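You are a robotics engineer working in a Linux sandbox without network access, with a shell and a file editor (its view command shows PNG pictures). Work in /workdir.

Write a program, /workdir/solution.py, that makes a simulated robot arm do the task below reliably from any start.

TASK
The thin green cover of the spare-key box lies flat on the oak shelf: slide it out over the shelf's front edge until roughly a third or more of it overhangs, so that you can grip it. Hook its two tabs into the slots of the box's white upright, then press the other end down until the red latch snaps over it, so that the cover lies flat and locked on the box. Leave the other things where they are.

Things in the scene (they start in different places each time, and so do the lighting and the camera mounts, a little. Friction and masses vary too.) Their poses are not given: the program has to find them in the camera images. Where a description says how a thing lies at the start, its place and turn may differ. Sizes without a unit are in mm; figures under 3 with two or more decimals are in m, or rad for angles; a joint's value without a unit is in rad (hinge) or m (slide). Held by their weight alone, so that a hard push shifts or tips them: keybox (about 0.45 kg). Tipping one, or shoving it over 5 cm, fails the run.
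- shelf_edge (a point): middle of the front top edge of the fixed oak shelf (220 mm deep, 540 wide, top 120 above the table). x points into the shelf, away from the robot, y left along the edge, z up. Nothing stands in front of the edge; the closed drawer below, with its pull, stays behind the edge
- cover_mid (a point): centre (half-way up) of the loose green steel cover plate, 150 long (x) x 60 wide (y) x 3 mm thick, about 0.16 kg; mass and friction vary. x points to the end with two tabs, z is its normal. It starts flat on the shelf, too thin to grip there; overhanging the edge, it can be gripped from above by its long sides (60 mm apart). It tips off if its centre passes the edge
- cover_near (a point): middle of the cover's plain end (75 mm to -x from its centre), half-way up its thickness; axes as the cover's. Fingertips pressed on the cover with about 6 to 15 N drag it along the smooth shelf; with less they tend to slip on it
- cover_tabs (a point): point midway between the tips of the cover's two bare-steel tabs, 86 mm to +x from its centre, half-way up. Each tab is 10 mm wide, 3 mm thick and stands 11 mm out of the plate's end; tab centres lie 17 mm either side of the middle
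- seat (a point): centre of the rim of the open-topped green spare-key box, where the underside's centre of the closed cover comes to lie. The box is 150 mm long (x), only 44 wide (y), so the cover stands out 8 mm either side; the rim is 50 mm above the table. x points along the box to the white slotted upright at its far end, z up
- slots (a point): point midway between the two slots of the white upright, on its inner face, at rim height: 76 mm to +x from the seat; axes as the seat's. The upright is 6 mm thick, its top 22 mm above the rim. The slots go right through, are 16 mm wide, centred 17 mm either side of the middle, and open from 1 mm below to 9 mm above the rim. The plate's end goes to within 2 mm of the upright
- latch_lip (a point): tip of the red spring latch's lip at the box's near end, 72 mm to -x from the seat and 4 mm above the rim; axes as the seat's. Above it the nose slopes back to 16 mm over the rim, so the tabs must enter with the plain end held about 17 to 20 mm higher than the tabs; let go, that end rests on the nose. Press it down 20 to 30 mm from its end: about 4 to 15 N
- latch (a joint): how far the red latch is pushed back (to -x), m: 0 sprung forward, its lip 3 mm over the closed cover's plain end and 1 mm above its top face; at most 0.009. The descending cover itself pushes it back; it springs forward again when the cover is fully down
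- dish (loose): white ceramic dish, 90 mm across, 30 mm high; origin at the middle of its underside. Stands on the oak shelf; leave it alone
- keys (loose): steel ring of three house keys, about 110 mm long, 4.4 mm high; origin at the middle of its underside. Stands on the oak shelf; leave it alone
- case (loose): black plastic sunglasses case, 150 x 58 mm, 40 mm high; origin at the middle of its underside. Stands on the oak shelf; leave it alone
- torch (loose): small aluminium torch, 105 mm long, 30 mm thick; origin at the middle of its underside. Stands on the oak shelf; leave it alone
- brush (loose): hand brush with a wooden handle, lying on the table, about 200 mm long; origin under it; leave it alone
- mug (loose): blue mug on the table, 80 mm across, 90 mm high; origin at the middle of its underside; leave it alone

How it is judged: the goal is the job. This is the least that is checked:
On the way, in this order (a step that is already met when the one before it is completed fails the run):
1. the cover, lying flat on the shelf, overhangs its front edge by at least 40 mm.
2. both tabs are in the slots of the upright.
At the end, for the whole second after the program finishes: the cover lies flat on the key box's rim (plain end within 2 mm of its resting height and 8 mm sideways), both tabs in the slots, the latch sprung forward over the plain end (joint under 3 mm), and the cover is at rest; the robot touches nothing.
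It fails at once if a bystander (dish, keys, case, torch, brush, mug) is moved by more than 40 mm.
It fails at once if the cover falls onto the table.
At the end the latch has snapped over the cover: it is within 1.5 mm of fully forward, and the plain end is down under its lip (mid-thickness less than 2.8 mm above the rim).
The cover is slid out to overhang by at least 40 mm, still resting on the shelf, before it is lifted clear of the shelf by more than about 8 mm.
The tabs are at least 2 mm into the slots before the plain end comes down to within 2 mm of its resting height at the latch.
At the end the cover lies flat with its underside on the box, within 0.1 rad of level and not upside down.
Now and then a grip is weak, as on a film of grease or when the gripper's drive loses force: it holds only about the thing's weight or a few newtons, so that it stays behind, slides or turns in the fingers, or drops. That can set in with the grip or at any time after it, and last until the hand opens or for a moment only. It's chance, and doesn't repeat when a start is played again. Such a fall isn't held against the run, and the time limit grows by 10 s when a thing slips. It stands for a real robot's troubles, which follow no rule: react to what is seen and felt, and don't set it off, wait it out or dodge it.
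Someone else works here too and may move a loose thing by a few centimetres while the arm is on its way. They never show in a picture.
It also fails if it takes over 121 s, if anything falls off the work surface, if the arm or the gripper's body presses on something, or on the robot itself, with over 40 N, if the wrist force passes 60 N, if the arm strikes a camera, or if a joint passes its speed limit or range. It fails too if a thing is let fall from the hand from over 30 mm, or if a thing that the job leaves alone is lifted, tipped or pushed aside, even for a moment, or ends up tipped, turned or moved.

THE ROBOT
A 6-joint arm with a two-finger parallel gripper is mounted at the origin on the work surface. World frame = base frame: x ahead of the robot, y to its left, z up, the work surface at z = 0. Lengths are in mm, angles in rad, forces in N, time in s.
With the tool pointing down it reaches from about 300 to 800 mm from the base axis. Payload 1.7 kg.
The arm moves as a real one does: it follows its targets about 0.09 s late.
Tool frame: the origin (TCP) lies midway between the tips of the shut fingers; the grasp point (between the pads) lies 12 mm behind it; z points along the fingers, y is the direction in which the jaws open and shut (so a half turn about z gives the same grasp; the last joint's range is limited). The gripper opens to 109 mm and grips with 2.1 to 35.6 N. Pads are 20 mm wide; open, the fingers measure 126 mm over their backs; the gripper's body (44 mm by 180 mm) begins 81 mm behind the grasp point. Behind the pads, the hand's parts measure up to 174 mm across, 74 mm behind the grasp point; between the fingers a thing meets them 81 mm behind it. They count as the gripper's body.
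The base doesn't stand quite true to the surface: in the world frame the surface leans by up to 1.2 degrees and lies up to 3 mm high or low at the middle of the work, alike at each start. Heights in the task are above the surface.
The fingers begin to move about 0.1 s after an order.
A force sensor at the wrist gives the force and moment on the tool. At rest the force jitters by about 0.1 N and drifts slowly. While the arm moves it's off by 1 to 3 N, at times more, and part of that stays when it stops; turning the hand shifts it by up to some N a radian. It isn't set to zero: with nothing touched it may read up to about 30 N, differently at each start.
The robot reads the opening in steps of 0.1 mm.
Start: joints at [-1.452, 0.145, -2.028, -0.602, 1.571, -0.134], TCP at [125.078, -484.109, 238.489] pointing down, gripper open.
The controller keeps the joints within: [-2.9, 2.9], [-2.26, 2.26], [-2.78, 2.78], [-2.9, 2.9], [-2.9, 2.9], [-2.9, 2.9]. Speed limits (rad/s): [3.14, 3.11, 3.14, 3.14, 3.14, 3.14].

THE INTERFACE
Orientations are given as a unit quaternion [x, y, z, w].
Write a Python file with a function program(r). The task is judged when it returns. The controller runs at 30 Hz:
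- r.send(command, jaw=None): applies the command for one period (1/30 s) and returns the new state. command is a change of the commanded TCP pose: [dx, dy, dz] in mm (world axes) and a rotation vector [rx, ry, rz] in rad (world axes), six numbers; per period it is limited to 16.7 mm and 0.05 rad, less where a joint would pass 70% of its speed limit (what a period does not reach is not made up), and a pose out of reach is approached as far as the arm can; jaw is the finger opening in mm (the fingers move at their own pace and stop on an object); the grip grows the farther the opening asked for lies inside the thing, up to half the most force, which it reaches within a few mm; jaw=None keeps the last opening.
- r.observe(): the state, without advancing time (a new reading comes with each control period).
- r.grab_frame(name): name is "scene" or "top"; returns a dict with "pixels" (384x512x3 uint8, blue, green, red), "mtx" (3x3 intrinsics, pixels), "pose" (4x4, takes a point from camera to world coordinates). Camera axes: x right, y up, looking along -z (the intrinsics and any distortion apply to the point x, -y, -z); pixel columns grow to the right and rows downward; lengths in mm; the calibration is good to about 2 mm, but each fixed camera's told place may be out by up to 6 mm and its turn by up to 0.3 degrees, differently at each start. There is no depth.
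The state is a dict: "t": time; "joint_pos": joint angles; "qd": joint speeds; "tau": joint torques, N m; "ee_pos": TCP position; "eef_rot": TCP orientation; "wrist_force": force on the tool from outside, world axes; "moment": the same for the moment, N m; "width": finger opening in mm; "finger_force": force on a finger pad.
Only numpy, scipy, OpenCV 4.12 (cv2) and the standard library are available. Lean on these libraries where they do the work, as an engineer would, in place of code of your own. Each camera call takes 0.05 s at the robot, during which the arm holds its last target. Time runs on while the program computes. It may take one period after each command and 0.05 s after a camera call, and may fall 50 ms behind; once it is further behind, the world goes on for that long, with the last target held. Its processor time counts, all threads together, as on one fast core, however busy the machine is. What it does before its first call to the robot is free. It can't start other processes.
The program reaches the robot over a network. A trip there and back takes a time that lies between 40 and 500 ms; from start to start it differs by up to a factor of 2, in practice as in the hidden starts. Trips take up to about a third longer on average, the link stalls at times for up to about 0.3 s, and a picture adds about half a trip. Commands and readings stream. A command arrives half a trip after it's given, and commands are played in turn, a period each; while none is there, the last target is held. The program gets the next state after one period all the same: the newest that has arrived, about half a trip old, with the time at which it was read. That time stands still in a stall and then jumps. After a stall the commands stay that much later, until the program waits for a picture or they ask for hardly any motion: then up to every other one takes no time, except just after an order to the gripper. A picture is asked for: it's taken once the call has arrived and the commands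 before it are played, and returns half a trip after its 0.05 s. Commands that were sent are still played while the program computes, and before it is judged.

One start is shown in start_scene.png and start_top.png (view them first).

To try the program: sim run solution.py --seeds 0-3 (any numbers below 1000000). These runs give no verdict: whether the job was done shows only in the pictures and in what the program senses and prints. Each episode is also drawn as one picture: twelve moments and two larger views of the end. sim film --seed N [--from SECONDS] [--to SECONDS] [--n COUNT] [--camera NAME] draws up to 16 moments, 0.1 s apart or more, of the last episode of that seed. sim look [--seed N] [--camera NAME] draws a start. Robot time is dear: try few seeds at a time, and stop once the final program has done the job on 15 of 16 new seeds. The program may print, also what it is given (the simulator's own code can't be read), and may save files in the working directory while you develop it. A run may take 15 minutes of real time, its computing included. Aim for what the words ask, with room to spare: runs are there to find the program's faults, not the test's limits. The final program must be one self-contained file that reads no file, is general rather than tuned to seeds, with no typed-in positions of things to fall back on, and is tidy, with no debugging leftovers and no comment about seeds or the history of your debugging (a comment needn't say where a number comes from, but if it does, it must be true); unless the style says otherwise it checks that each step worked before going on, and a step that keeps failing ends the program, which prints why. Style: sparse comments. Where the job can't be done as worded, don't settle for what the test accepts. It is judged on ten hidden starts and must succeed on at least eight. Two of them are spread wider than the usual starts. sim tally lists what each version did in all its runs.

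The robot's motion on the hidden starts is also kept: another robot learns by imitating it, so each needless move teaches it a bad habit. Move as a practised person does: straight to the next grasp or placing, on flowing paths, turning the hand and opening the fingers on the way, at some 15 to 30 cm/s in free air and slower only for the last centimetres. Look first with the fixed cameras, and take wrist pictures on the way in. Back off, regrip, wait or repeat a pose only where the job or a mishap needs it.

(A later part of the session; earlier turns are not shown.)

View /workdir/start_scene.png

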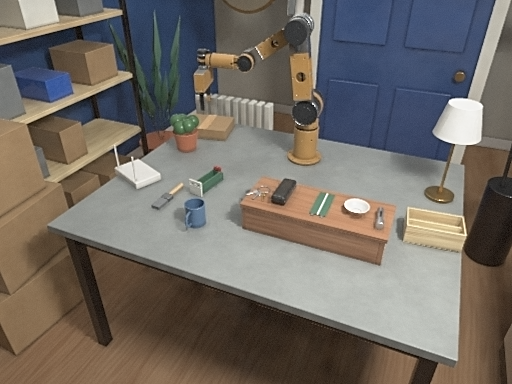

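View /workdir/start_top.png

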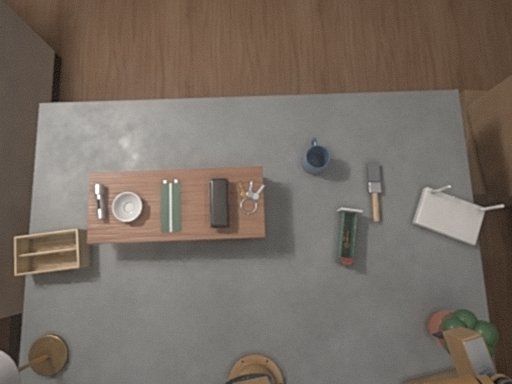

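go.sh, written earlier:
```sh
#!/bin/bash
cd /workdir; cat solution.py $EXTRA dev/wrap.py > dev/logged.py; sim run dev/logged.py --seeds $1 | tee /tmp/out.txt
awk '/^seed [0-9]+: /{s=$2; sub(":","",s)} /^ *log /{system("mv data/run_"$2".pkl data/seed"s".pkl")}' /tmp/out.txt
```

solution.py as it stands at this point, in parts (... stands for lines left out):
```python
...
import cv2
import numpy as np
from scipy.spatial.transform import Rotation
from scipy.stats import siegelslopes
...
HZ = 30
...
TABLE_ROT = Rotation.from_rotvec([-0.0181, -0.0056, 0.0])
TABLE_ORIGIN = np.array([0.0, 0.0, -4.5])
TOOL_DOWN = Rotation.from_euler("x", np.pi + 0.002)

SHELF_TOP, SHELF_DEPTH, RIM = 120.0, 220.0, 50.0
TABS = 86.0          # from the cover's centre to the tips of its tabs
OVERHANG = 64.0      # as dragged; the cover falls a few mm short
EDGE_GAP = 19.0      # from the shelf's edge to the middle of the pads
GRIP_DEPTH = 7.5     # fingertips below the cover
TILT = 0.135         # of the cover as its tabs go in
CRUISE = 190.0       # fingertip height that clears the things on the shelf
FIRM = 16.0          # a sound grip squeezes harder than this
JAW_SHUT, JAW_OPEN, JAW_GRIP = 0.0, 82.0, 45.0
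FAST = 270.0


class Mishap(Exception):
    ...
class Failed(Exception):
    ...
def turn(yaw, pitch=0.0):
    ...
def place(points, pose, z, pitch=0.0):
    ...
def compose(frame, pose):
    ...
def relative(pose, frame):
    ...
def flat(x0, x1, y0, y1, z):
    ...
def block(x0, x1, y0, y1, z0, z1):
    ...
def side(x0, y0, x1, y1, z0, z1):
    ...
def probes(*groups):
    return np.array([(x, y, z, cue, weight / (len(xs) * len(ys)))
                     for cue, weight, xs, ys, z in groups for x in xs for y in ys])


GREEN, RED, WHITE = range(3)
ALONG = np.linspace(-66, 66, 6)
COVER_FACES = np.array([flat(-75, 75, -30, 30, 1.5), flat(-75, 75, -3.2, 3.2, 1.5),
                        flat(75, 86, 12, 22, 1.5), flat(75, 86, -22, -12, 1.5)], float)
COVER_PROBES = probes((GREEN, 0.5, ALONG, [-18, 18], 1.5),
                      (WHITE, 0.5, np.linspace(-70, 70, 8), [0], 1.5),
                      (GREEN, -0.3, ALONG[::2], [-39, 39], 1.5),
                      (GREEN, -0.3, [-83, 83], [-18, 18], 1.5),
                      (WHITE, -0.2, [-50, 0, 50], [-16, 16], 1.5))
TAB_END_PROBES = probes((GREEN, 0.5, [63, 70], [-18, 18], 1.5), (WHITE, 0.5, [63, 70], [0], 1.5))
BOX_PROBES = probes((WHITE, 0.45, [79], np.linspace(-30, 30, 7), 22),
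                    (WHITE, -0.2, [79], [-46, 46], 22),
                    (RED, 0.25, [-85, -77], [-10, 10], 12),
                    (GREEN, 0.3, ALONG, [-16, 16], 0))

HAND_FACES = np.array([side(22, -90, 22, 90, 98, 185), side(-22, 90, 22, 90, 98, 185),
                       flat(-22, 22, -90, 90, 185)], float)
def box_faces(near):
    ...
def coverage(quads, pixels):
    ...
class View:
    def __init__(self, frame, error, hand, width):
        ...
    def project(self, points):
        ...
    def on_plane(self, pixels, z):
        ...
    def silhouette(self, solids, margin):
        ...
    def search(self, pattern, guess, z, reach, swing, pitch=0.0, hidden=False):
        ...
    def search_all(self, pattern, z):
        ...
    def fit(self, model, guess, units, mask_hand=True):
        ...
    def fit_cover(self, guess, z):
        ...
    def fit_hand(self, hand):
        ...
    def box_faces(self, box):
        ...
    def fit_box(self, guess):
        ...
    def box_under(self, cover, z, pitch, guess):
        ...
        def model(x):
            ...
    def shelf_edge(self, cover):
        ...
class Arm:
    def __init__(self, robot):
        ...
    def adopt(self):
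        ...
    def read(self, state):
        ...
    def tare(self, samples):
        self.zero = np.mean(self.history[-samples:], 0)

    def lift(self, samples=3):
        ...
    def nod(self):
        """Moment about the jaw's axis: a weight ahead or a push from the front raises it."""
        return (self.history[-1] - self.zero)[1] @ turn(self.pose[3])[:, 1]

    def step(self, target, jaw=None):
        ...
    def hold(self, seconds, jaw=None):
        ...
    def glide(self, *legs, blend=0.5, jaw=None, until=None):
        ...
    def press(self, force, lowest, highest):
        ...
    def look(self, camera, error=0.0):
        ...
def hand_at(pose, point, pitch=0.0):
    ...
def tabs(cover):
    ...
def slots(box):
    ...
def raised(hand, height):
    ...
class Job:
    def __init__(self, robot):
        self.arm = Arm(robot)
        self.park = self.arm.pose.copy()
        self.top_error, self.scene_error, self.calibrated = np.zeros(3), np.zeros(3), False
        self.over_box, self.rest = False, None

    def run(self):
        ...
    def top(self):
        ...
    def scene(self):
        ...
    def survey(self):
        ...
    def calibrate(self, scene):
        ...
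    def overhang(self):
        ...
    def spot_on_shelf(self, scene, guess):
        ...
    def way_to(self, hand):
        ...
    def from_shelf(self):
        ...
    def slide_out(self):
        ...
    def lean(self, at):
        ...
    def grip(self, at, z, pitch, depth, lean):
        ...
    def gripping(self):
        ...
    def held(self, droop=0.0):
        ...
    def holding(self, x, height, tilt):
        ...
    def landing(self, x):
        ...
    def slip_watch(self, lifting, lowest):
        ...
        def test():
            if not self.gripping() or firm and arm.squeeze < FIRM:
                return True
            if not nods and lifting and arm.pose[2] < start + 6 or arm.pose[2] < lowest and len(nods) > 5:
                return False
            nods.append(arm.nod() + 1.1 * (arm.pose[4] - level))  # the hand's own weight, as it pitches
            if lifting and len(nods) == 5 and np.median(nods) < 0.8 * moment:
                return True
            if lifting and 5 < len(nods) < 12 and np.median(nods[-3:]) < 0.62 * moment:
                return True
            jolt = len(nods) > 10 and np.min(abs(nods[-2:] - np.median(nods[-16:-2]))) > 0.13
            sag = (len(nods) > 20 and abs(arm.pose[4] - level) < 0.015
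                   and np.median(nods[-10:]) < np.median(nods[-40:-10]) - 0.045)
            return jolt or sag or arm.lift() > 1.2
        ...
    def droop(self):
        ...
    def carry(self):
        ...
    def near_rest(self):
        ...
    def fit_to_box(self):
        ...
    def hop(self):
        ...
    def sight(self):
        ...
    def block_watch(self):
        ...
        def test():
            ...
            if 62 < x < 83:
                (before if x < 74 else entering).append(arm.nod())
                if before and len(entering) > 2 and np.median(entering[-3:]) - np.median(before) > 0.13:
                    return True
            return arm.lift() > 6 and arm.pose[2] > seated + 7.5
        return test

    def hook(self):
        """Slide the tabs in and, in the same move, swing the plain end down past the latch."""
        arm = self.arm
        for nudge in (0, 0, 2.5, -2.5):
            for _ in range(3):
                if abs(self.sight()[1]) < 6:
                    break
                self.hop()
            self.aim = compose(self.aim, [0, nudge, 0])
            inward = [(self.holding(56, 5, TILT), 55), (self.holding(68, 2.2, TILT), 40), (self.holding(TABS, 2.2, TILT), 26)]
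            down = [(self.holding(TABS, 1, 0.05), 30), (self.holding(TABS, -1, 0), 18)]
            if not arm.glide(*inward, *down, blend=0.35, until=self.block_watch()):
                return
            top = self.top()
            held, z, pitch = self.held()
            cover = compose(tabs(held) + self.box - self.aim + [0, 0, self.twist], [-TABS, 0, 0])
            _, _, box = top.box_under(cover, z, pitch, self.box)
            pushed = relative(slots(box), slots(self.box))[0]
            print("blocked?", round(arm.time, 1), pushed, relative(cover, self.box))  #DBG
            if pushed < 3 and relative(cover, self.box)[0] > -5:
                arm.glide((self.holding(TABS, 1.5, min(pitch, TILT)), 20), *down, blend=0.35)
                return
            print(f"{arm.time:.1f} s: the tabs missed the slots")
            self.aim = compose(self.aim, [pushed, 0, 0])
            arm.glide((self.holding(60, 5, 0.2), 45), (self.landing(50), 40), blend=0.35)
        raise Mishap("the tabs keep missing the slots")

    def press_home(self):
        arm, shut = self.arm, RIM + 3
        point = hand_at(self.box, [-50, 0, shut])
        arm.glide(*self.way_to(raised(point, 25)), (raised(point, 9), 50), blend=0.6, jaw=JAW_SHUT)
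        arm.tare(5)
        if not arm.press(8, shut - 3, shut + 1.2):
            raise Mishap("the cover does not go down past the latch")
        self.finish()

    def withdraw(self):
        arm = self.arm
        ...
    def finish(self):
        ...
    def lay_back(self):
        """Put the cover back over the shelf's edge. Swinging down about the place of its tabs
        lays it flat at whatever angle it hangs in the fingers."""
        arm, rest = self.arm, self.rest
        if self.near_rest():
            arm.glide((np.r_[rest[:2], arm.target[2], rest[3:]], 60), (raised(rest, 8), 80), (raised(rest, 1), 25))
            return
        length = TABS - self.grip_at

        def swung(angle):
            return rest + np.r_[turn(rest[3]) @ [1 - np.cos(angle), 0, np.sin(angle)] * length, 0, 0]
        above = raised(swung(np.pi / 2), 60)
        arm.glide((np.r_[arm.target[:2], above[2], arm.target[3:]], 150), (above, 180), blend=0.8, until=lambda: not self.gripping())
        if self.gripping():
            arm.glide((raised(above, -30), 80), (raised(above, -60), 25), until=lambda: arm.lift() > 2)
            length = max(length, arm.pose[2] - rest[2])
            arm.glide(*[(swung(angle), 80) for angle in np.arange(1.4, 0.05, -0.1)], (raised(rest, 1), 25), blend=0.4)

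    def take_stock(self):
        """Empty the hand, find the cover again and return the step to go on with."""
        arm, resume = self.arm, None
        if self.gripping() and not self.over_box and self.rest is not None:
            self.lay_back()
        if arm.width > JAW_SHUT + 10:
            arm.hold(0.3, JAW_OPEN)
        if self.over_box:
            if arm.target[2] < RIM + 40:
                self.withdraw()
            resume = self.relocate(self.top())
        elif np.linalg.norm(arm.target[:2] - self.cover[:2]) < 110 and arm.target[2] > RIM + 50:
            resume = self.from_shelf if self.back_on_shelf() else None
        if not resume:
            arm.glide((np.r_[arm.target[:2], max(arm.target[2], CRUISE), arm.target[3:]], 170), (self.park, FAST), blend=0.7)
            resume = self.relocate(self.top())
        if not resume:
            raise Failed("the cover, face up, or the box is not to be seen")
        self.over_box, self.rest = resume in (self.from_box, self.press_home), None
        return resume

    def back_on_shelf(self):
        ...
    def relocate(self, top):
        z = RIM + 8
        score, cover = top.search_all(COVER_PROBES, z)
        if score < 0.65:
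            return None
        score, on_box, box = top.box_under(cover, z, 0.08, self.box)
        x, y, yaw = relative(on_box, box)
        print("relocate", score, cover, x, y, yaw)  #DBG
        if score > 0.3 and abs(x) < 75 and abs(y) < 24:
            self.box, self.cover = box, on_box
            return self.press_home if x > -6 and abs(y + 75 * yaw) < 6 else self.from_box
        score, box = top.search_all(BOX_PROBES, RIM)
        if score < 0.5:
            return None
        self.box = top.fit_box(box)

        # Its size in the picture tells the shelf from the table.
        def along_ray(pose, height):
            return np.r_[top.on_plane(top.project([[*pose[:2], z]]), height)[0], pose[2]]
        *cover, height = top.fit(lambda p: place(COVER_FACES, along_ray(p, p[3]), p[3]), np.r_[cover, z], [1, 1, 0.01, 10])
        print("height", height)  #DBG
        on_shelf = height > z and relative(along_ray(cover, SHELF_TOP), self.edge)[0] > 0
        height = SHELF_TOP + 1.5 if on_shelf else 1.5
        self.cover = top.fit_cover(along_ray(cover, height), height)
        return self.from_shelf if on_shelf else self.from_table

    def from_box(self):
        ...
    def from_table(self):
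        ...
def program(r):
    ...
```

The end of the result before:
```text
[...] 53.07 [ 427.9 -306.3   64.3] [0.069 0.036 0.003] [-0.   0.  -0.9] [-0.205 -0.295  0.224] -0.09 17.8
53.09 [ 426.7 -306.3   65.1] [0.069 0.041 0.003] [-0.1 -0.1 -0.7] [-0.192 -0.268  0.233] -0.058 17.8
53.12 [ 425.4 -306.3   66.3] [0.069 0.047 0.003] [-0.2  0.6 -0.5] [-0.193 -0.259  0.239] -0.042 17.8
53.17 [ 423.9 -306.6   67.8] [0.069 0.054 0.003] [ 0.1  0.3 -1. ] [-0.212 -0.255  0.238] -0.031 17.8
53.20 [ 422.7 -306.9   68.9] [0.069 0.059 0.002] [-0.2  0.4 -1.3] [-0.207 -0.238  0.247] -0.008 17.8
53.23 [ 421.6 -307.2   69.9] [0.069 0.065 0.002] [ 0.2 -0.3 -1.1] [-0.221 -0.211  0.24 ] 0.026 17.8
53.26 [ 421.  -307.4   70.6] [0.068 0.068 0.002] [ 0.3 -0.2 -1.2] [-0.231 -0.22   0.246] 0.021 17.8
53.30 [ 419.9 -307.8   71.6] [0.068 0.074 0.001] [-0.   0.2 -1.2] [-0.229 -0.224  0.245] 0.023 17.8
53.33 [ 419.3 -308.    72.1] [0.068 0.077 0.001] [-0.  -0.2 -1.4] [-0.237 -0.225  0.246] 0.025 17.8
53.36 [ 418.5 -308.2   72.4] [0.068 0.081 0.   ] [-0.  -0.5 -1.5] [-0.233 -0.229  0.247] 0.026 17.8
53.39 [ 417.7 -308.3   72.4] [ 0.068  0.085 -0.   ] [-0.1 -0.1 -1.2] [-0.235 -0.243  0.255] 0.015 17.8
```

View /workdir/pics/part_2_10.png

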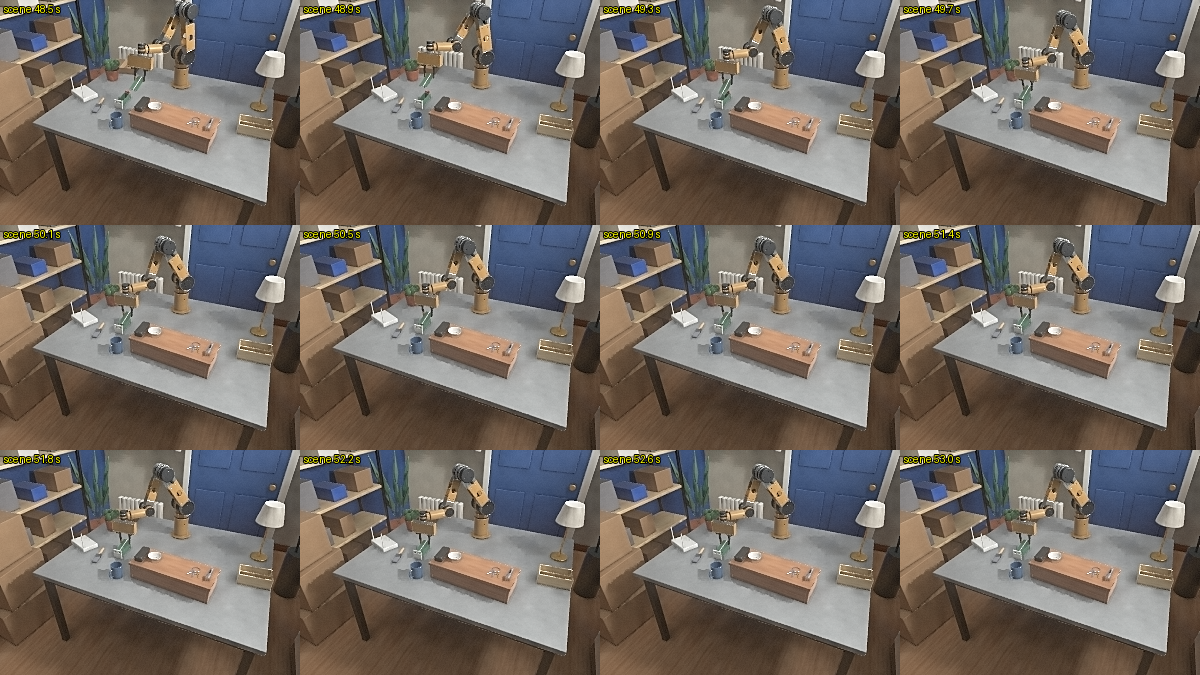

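```bash
cd /workdir && python3 - <<'E'
s=open('solution.py').read()
a=s.index("    def hook(self):"); b=s.index("    def press_home(self):")
s=s[:a]+'''    def hook(self):
        """Slide the tabs in and, in the same move, swing the plain end down past the latch.
        They skim the rim, which leaves room for a cover that has rolled in the pads."""
        arm = self.arm
        while True:
            for _ in range(3):
                if abs(self.sight()[1]) < 6:
                    break
                self.hop()
            self.aim = compose(self.aim, [0, NUDGES[self.misses], 0])
            inward = [(self.holding(56, 3, TILT), 55), (self.holding(68, 0.3, TILT), 40),
                      (self.holding(TABS, 0.3, TILT), 8 if self.misses else 26)]
            down = [(self.holding(TABS, 0, 0.05), 30), (self.holding(TABS, -1, 0), 18)]
            if not arm.glide(*inward, *down, blend=0.35, until=self.block_watch()):
                return
            top = self.top()
            held, z, pitch = self.held()
            tips = tabs(held) + self.box - self.aim + [0, 0, self.twist]
            _, _, box = top.box_under(compose(tips, [-TABS, 0, 0]), z, pitch, self.box)
            print("blocked?", round(arm.time, 1), relative(tips, slots(box)), relative(slots(box), slots(self.box)))  #DBG
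            if relative(tips, slots(box))[0] > 6.5:
                arm.glide((self.holding(TABS, 0.3, min(pitch, TILT)), 20), *down, blend=0.35)
                return
            self.misses += 1
            print(f"{arm.time:.1f} s: the tabs missed the slots")
            self.aim = compose(self.aim, [relative(slots(box), slots(self.box))[0], 0, 0])
            arm.glide((self.holding(60, 5, 0.2), 45), (self.landing(50), 40), blend=0.35)
            if self.misses == len(NUDGES):
                raise Failed("the tabs keep missing the slots")
            if self.misses == 2:
                raise Mishap("the cover may sit askew in the fingers")

'''+s[b:]
def rep(a,b):
    global s
    assert s.count(a)==1,a
    s=s.replace(a,b)
rep("self.over_box, self.rest = False, None","self.over_box, self.rest, self.misses = False, None, 0")
rep("CRUISE = 190.0 ","NUDGES = (0.0, 0.0, 0.0, 2.5, -2.5)  # sideways, at each try for the slots\nCRUISE = 190.0 ")
open('solution.py','w').write(s)
E
mk(){ sed "s/TRIG/$2/; s/DUR/$3/; s/WJ/$4/" dev/weak_t.py > dev/weak_$1.py; }; mk D "x['t']>st['t0']+1.5 and x['ee_pos'][1]<-100" 5 59.9; EXTRA="dev/weak_D.py" dev/go.sh 10-11
```

```text
seed 10: ran (21.28 s, 0.28 s of it while the program computed)
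  peaks (forces smoothed over 0.04 s; joint_speed as a share of its limit): {'wrist_N': 16.52, 'joint_speed': 0.27}
  printed:
    log 62393737
    survey [616.124 181.16   -0.12 ] [ 470.803 -299.382    0.075] [518.438 182.391  -0.072] [ 0.304  7.351 -3.34 ]
    calib [-2.559  1.545  0.   ]
    shelf look 5.4 0.88 [-0.137 -0.09   0.   ] -22.37853981613594
    drag 13.078762196020325 -0.04746030745649596 4.508729208367116
    shelf look 8.7 0.75 [ 3.187  0.087 -0.006] 60.81339137137188
    grip 10.6 -33.407756167614686 59.976 17.7 [-0.424  0.383 -0.494  0.001  0.001]
    WEAK 13.025 [ 436.623 -106.671  191.438]
    sight 15.1 0.53 0.97 [-1.99   2.601  0.014] [-0.151 -0.525 -0.   ] -0.07170032266317605
    end 19.8 0.935245411687841 [4.87  0.411 0.009] [ 1.129 -0.288 -0.021]
    The cover is latched on the box.
seed 11: ran (22.32 s, 0.22 s of it while the program computed)
  peaks (forces smoothed over 0.04 s; joint_speed as a share of its limit): {'wrist_N': 15.08, 'joint_speed': 0.27}
  printed:
    log 69651808
    survey [549.955 207.941  -0.084] [ 514.11  -295.022   -0.245] [442.883 218.168  -0.089] [ 2.314 -6.399 -0.749]
    calib [-8.696  0.349  0.   ]
    shelf look 5.5 0.89 [ 0.164 -0.122  0.002] -32.721782253602896
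    drag 12.139019939969726 0.0071184331614324164 -0.6762511503360795
    shelf look 9.2 0.87 [ 1.369 -2.387 -0.001] 62.63069849103858
    grip 11.2 -31.413047814156773 59.598 17.7 [-0.168 -0.023 -0.2    0.     0.   ]
    WEAK 13.7167 [ 440.208 -101.365  191.767]
    sight 15.7 0.46 0.82 [2.917 1.354 0.025] [-0.02  -0.329 -0.002] -0.44787464234652674
    end 20.8 0.8836682238616049 [3.687 1.676 0.008] [ 2.006 -1.091 -0.021]
    The cover is latched on the box.
seed 10 drawn, picture: /workdir/pics/film_45_10.png
seed 11 drawn, picture: /workdir/pics/film_45_11.png
2 run
```

```bash
cd /workdir/dev && python3 show.py 11 12.8 21; cp /tmp/p.png /tmp/p11.png; python3 show.py 10 12.5 20
```

View /tmp/p11.png

View /tmp/a.png

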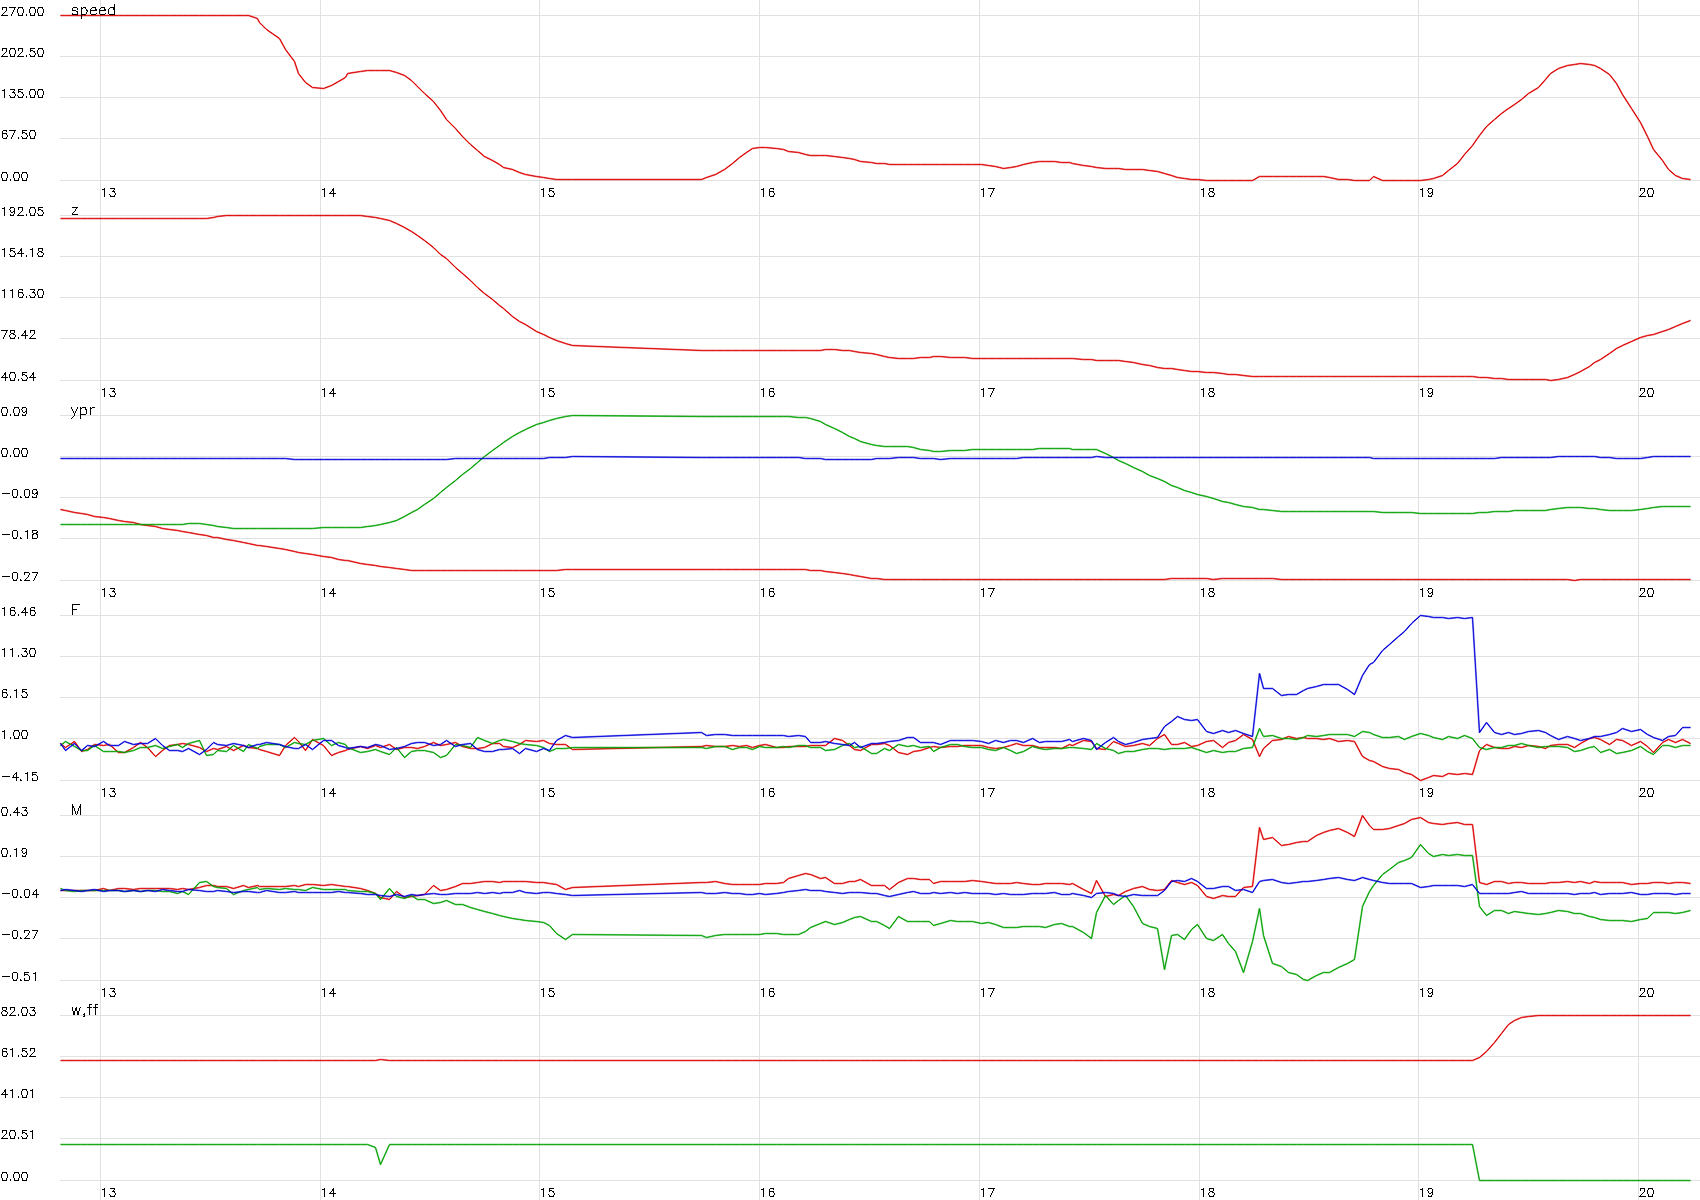

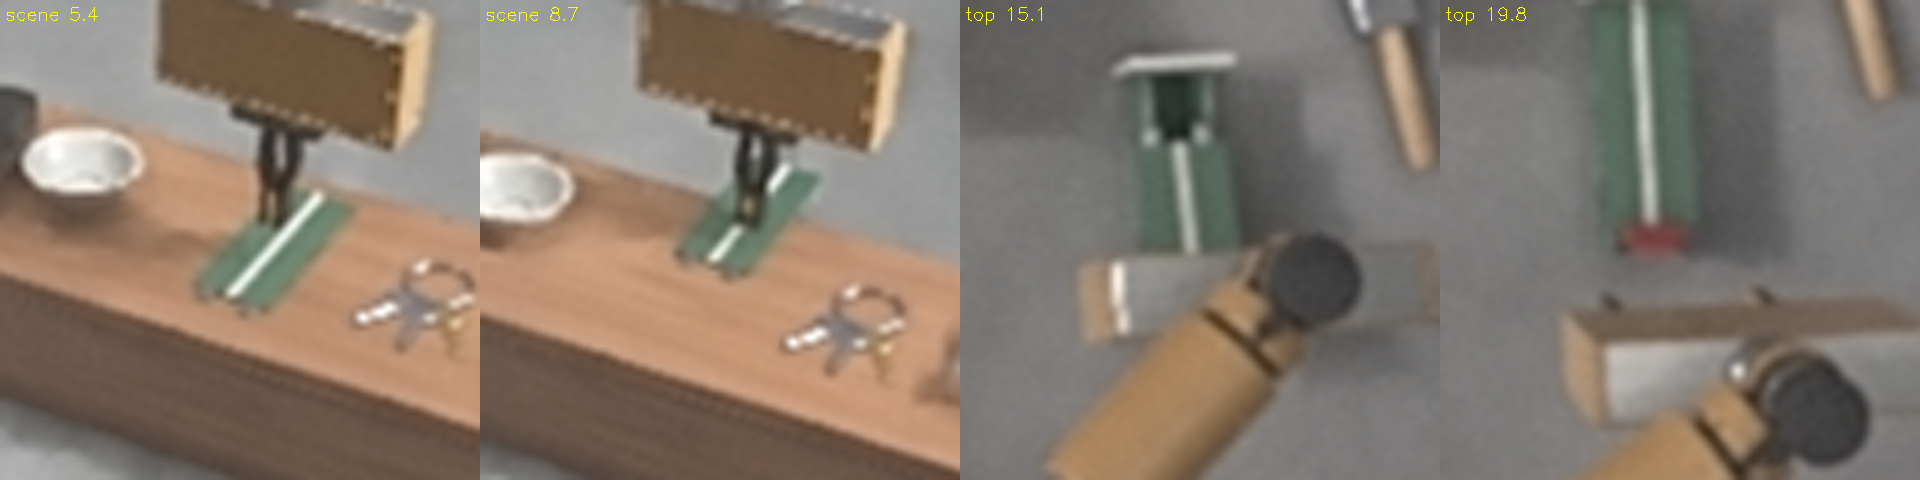

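```bash
cd /workdir && cat > dev/roll.py <<'E'

_p1 = program
def program(r):
    st=dict(t0=None,n=0,jaw=109)
    class W:
        def observe(s): return s.fix(r.observe())
        def grab_frame(s,n): return r.grab_frame(n)
        def fix(s,x):
            x=dict(x); x['ee_pos']=np.array(x['ee_pos'])+[0,0,3*st['n']/20]
            return x
        def send(s,c,jaw=None):
            if jaw is not None: st['jaw']=jaw
            x=r.observe(); c=np.array(c,float)
            if st['t0'] is None and st['jaw']==JAW_GRIP and x['finger_force']>10: st['t0']=x['t']
            if st['t0'] and x['t']>st['t0']+1.6 and st['n']<20:
                st['n']+=1; c+=[0,0,-3/20,0.09/20,0,0]
            if st['n']==20 and st['jaw']==JAW_OPEN and x['ee_pos'][2]>70 and st.setdefault('m',0)<10:
                st['m']+=1; c[3]-=0.009
            return s.fix(r.send(c,jaw=jaw))
    _p1(W())
E
EXTRA="dev/roll.py" dev/go.sh 10; cd dev; python3 show.py 10 12.5 30
```

```text
seed 10: ran (26.34 s, 0.3 s of it while the program computed)
  peaks (forces smoothed over 0.04 s; joint_speed as a share of its limit): {'wrist_N': 16.5, 'joint_speed': 0.27}
  printed:
    log 62393737
    survey [616.124 181.16   -0.12 ] [ 470.803 -299.382    0.075] [518.438 182.391  -0.072] [ 0.304  7.351 -3.34 ]
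    calib [-2.559  1.545  0.   ]
    shelf look 5.4 0.88 [-0.137 -0.09   0.   ] -22.37853981613594
    drag 12.984838270766183 -0.04746030745649596 4.508729208367116
    shelf look 8.6 0.73 [ 3.311 -0.043 -0.005] 60.6885377432853
    grip 10.5 -33.50524304126812 59.598 17.798653542995453 [-0.429  0.356 -0.51   0.001  0.001]
    droop 14.0 0.0 0.8764889524085446
    sight 15.9 0.53 0.96 [-1.122  2.908  0.011] [ 1.253 -3.547 -0.018] 0.09469536454952987
    blocked? 17.4 [-6.403  1.899  0.008] [ 2.591 -4.235 -0.022]
    17.4 s: the tabs missed the slots
    sight 18.8 0.53 0.95 [-0.029  3.08   0.01 ] [ 2.    -5.505 -0.038] -0.4187290368883616
    end 24.8 0.9478843552060425 [4.687 1.813 0.001] [ 1.146 -2.863 -0.01 ]
    The cover is latched on the box.
seed 10 drawn, picture: /workdir/pics/film_46_10.png
1 run
```

View /tmp/p.png

View /tmp/a.png

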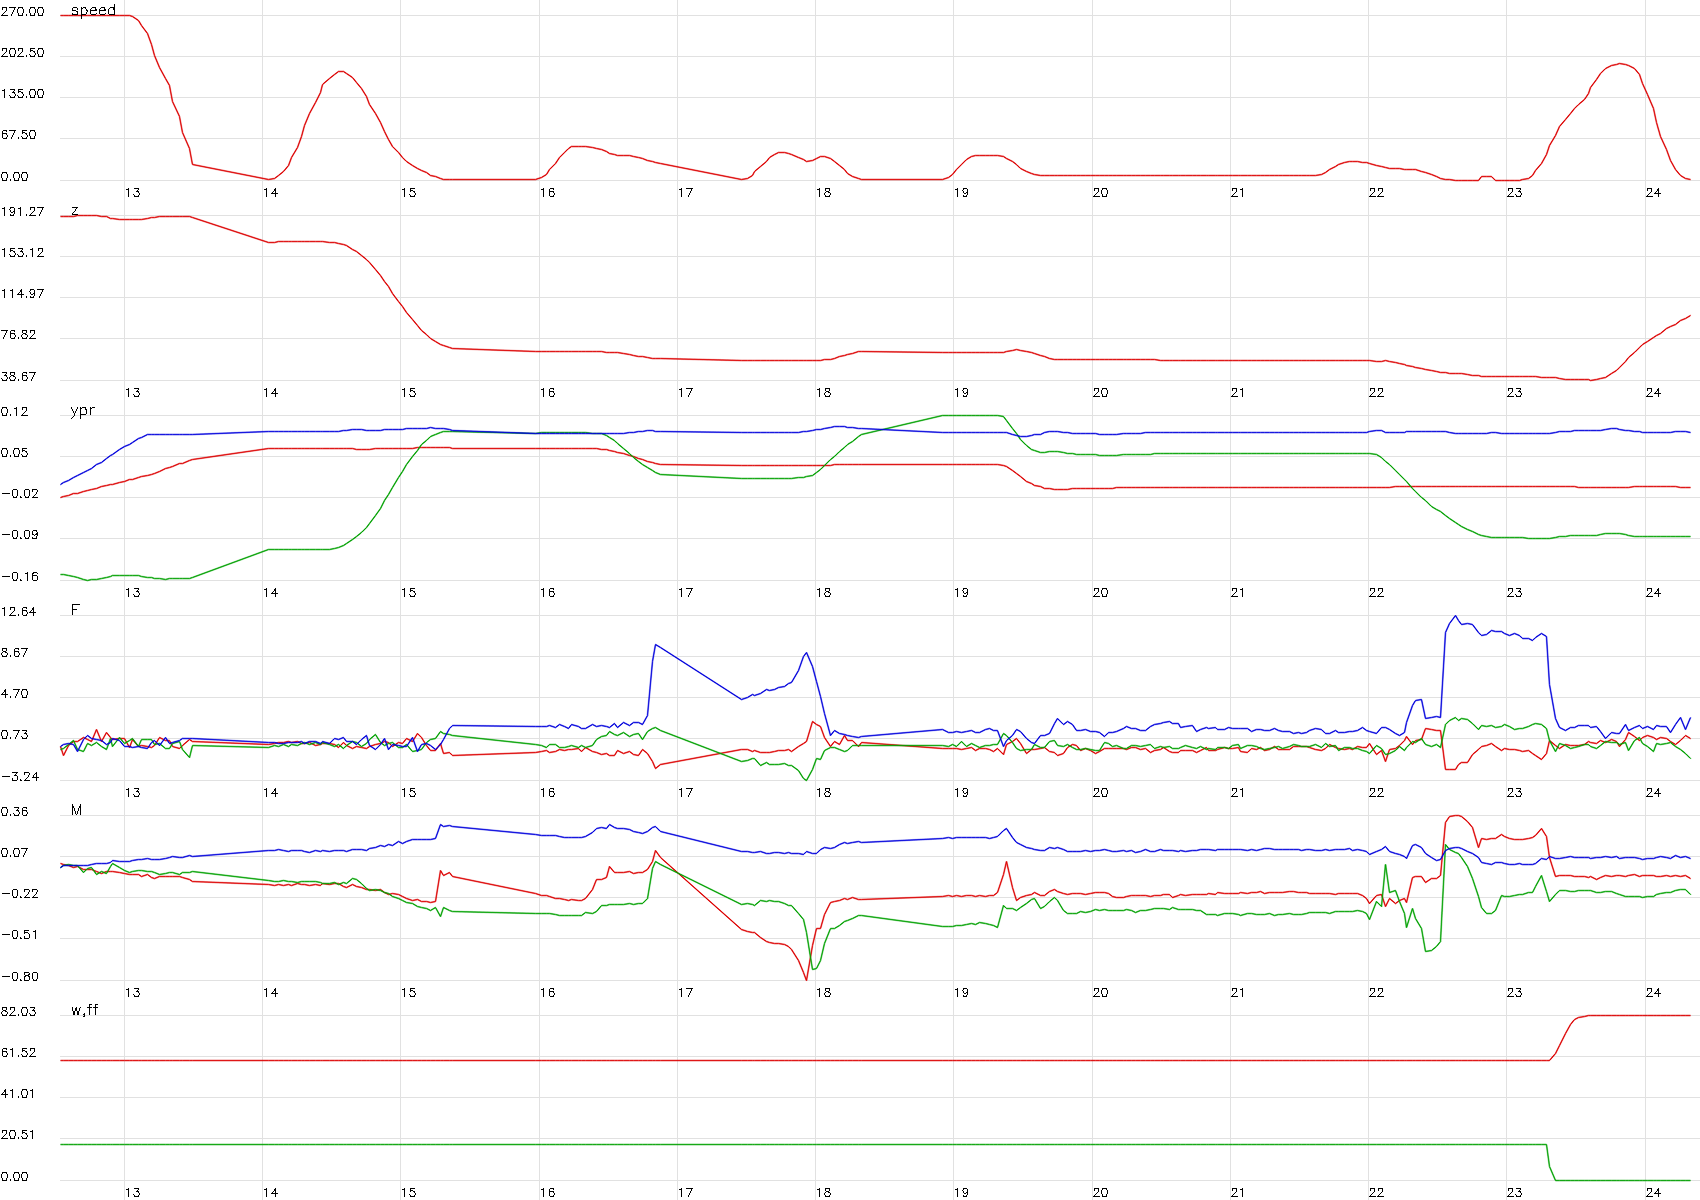

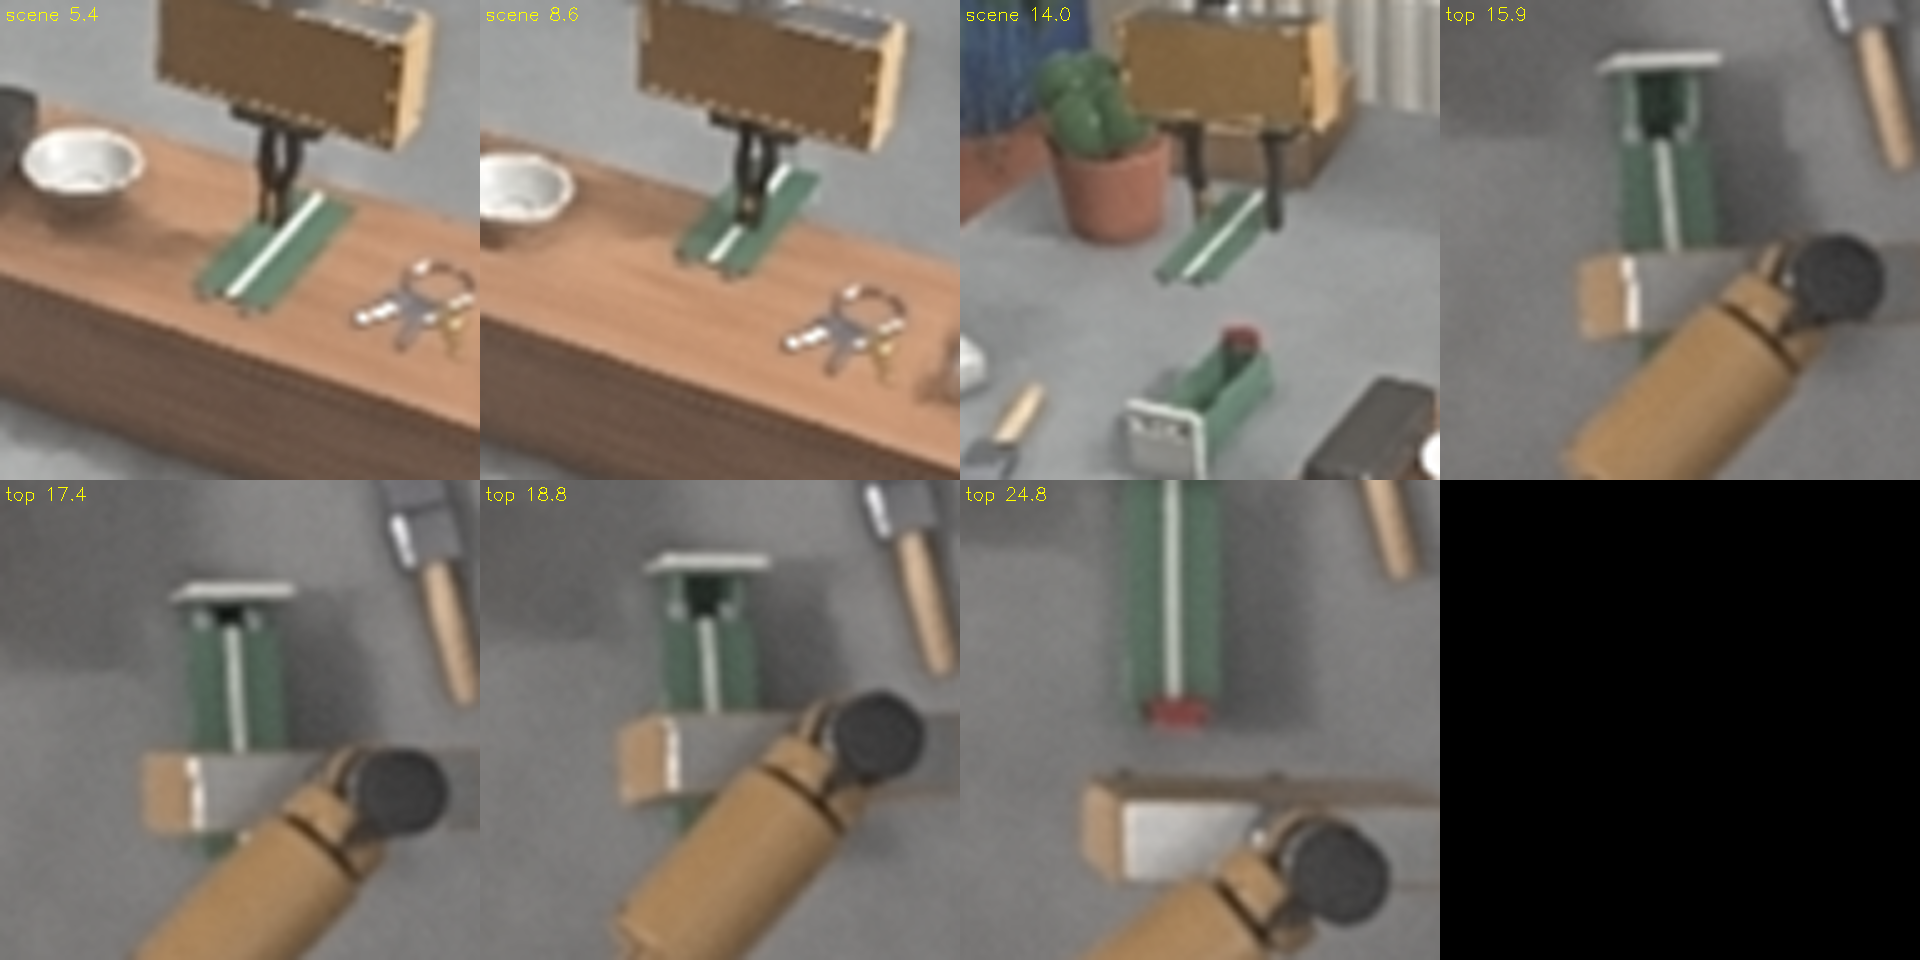

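```bash
cd /workdir && python3 - <<'E'
s=open('solution.py').read()
def rep(a,b):
    global s
    assert s.count(a)==1,a
    s=s.replace(a,b)
rep("[(self.holding(56, 3, TILT), 55), (self.holding(68, 0.3, TILT), 40),","[(self.holding(56, 3, TILT + 0.045), 55), (self.holding(68, 0.3, TILT + 0.025), 40),")
rep("# of the cover as its tabs go in","# of the cover once its tabs are in")
rep("        self.zero = np.mean(self.history[-samples:], 0)\n","        self.zero, self.zero_pitch = np.mean(self.history[-samples:], 0), self.pose[4]\n")
rep("""        return (self.history[-1] - self.zero)[1] @ turn(self.pose[3])[:, 1]
""","""        own_weight = -1.1 * (self.pose[4] - self.zero_pitch)
        return (self.history[-1] - self.zero)[1] @ turn(self.pose[3])[:, 1] - own_weight
""")
rep("nods.append(arm.nod() + 1.1 * (arm.pose[4] - level))  # the hand's own weight, as it pitches","nods.append(arm.nod())")
rep("        arm.glide((np.r_[arm.target[:2], above[2], arm.target[3:]], 150), (above, 180), blend=0.8, until=lambda: not self.gripping())\n",
    "        arm.glide((np.r_[arm.target[:2], above[2], arm.target[3:]], 150), (above, 180), blend=0.8,\n                  until=lambda: not self.gripping())\n")
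rep("""            arm.glide((np.r_[arm.target[:2], max(arm.target[2], CRUISE), arm.target[3:]], 170), (self.park, FAST), blend=0.7)
""","""            up = raised(arm.target, max(CRUISE - arm.target[2], 0))
            arm.glide((up, 170), (self.park, FAST), blend=0.7)
""")
rep("""        *cover, height = top.fit(lambda p: place(COVER_FACES, along_ray(p, p[3]), p[3]), np.r_[cover, z], [1, 1, 0.01, 10])
""","""        *cover, height = top.fit(lambda p: place(COVER_FACES, along_ray(p, p[3]), p[3]),
                                 np.r_[cover, z], [1, 1, 0.01, 10])
""")
rep("""                   (GREEN, 0.3, ALONG, [-16, 16], 0))


HAND""","""                   (GREEN, 0.3, ALONG, [-16, 16], 0))
HAND""")
open('dev/debug_solution.py','w').write(s)
open('solution.py','w').write(''.join(l for l in s.splitlines(True) if '#DBG' not in l))
E
sed -i 's/cat solution.py/cat dev\/debug_solution.py/' dev/go.sh
python3 -m pyflakes solution.py 2>&1 | head; awk 'length>120{print FILENAME": "FNR": "length}' solution.py; grep -n print solution.py
EXTRA="dev/roll.py" dev/go.sh 10
```

```text
389:                print(f"{self.arm.time:.1f} s: {mishap}")
659:            print(f"{arm.time:.1f} s: the tabs missed the slots")
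693:        print("The cover is latched on the box.")
796:        print("Stopped:", reason)
seed 10: ran (38.04 s, 0.18 s of it while the program computed)
  peaks (forces smoothed over 0.04 s; joint_speed as a share of its limit): {'wrist_N': 16.33, 'joint_speed': 0.27}
  printed:
    log 62393737
    survey [616.124 181.16   -0.12 ] [ 470.803 -299.382    0.075] [518.438 182.391  -0.072] [ 0.304  7.351 -3.34 ]
    calib [-2.525  1.566 -0.   ]
    shelf look 5.4 0.89 [-0.257 -0.085  0.   ] -22.258930207823838
    drag 12.839273246204417 -0.04743876929296274 4.506683082831461
    shelf look 8.6 0.75 [ 3.611 -0.048 -0.005] 60.38913554950532
    grip 10.5 -33.79186343613089 59.598 17.784537971019745 [-0.421  0.367 -0.495  0.001  0.001]
    droop 14.0 0.0 0.8544884181115775
    sight 15.9 0.52 0.96 [-0.882  3.177  0.015] [ 0.974 -3.548 -0.017] 0.17107371850542208
    blocked? 18.0 [3.123 3.017 0.02 ] [10.887 -5.563 -0.033]
    18.0 s: the tabs missed the slots
    sight 19.6 0.45 0.96 [-0.974  3.233  0.017] [11.949 -6.567 -0.041] -0.16886367361345123
    blocked? 22.1 [1.321 3.171 0.014] [ 3.548 -4.85  -0.028]
    22.1 s: the tabs missed the slots
    23.1 s: the cover may sit askew in the fingers
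    relocate 0.5243758193084171 [ 454.   -309.      0.04] -33.74874390227179 -1.4929376716751857 0.05940363078089546
    grip 28.3 -36 59.598 17.799827456474304 [ 0.249 -0.168  0.188 -0.027 -0.002]
    sight 30.0 0.52 0.99 [-0.246  3.789  0.006] [ 0.301 -0.071  0.004] -0.3560273202974642
    end 36.5 0.9129382951805989 [ 4.94  -1.603 -0.004] [-0.349 -0.725 -0.021]
    The cover is latched on the box.
seed 10 drawn, picture: /workdir/pics/film_47_10.png
1 run
```

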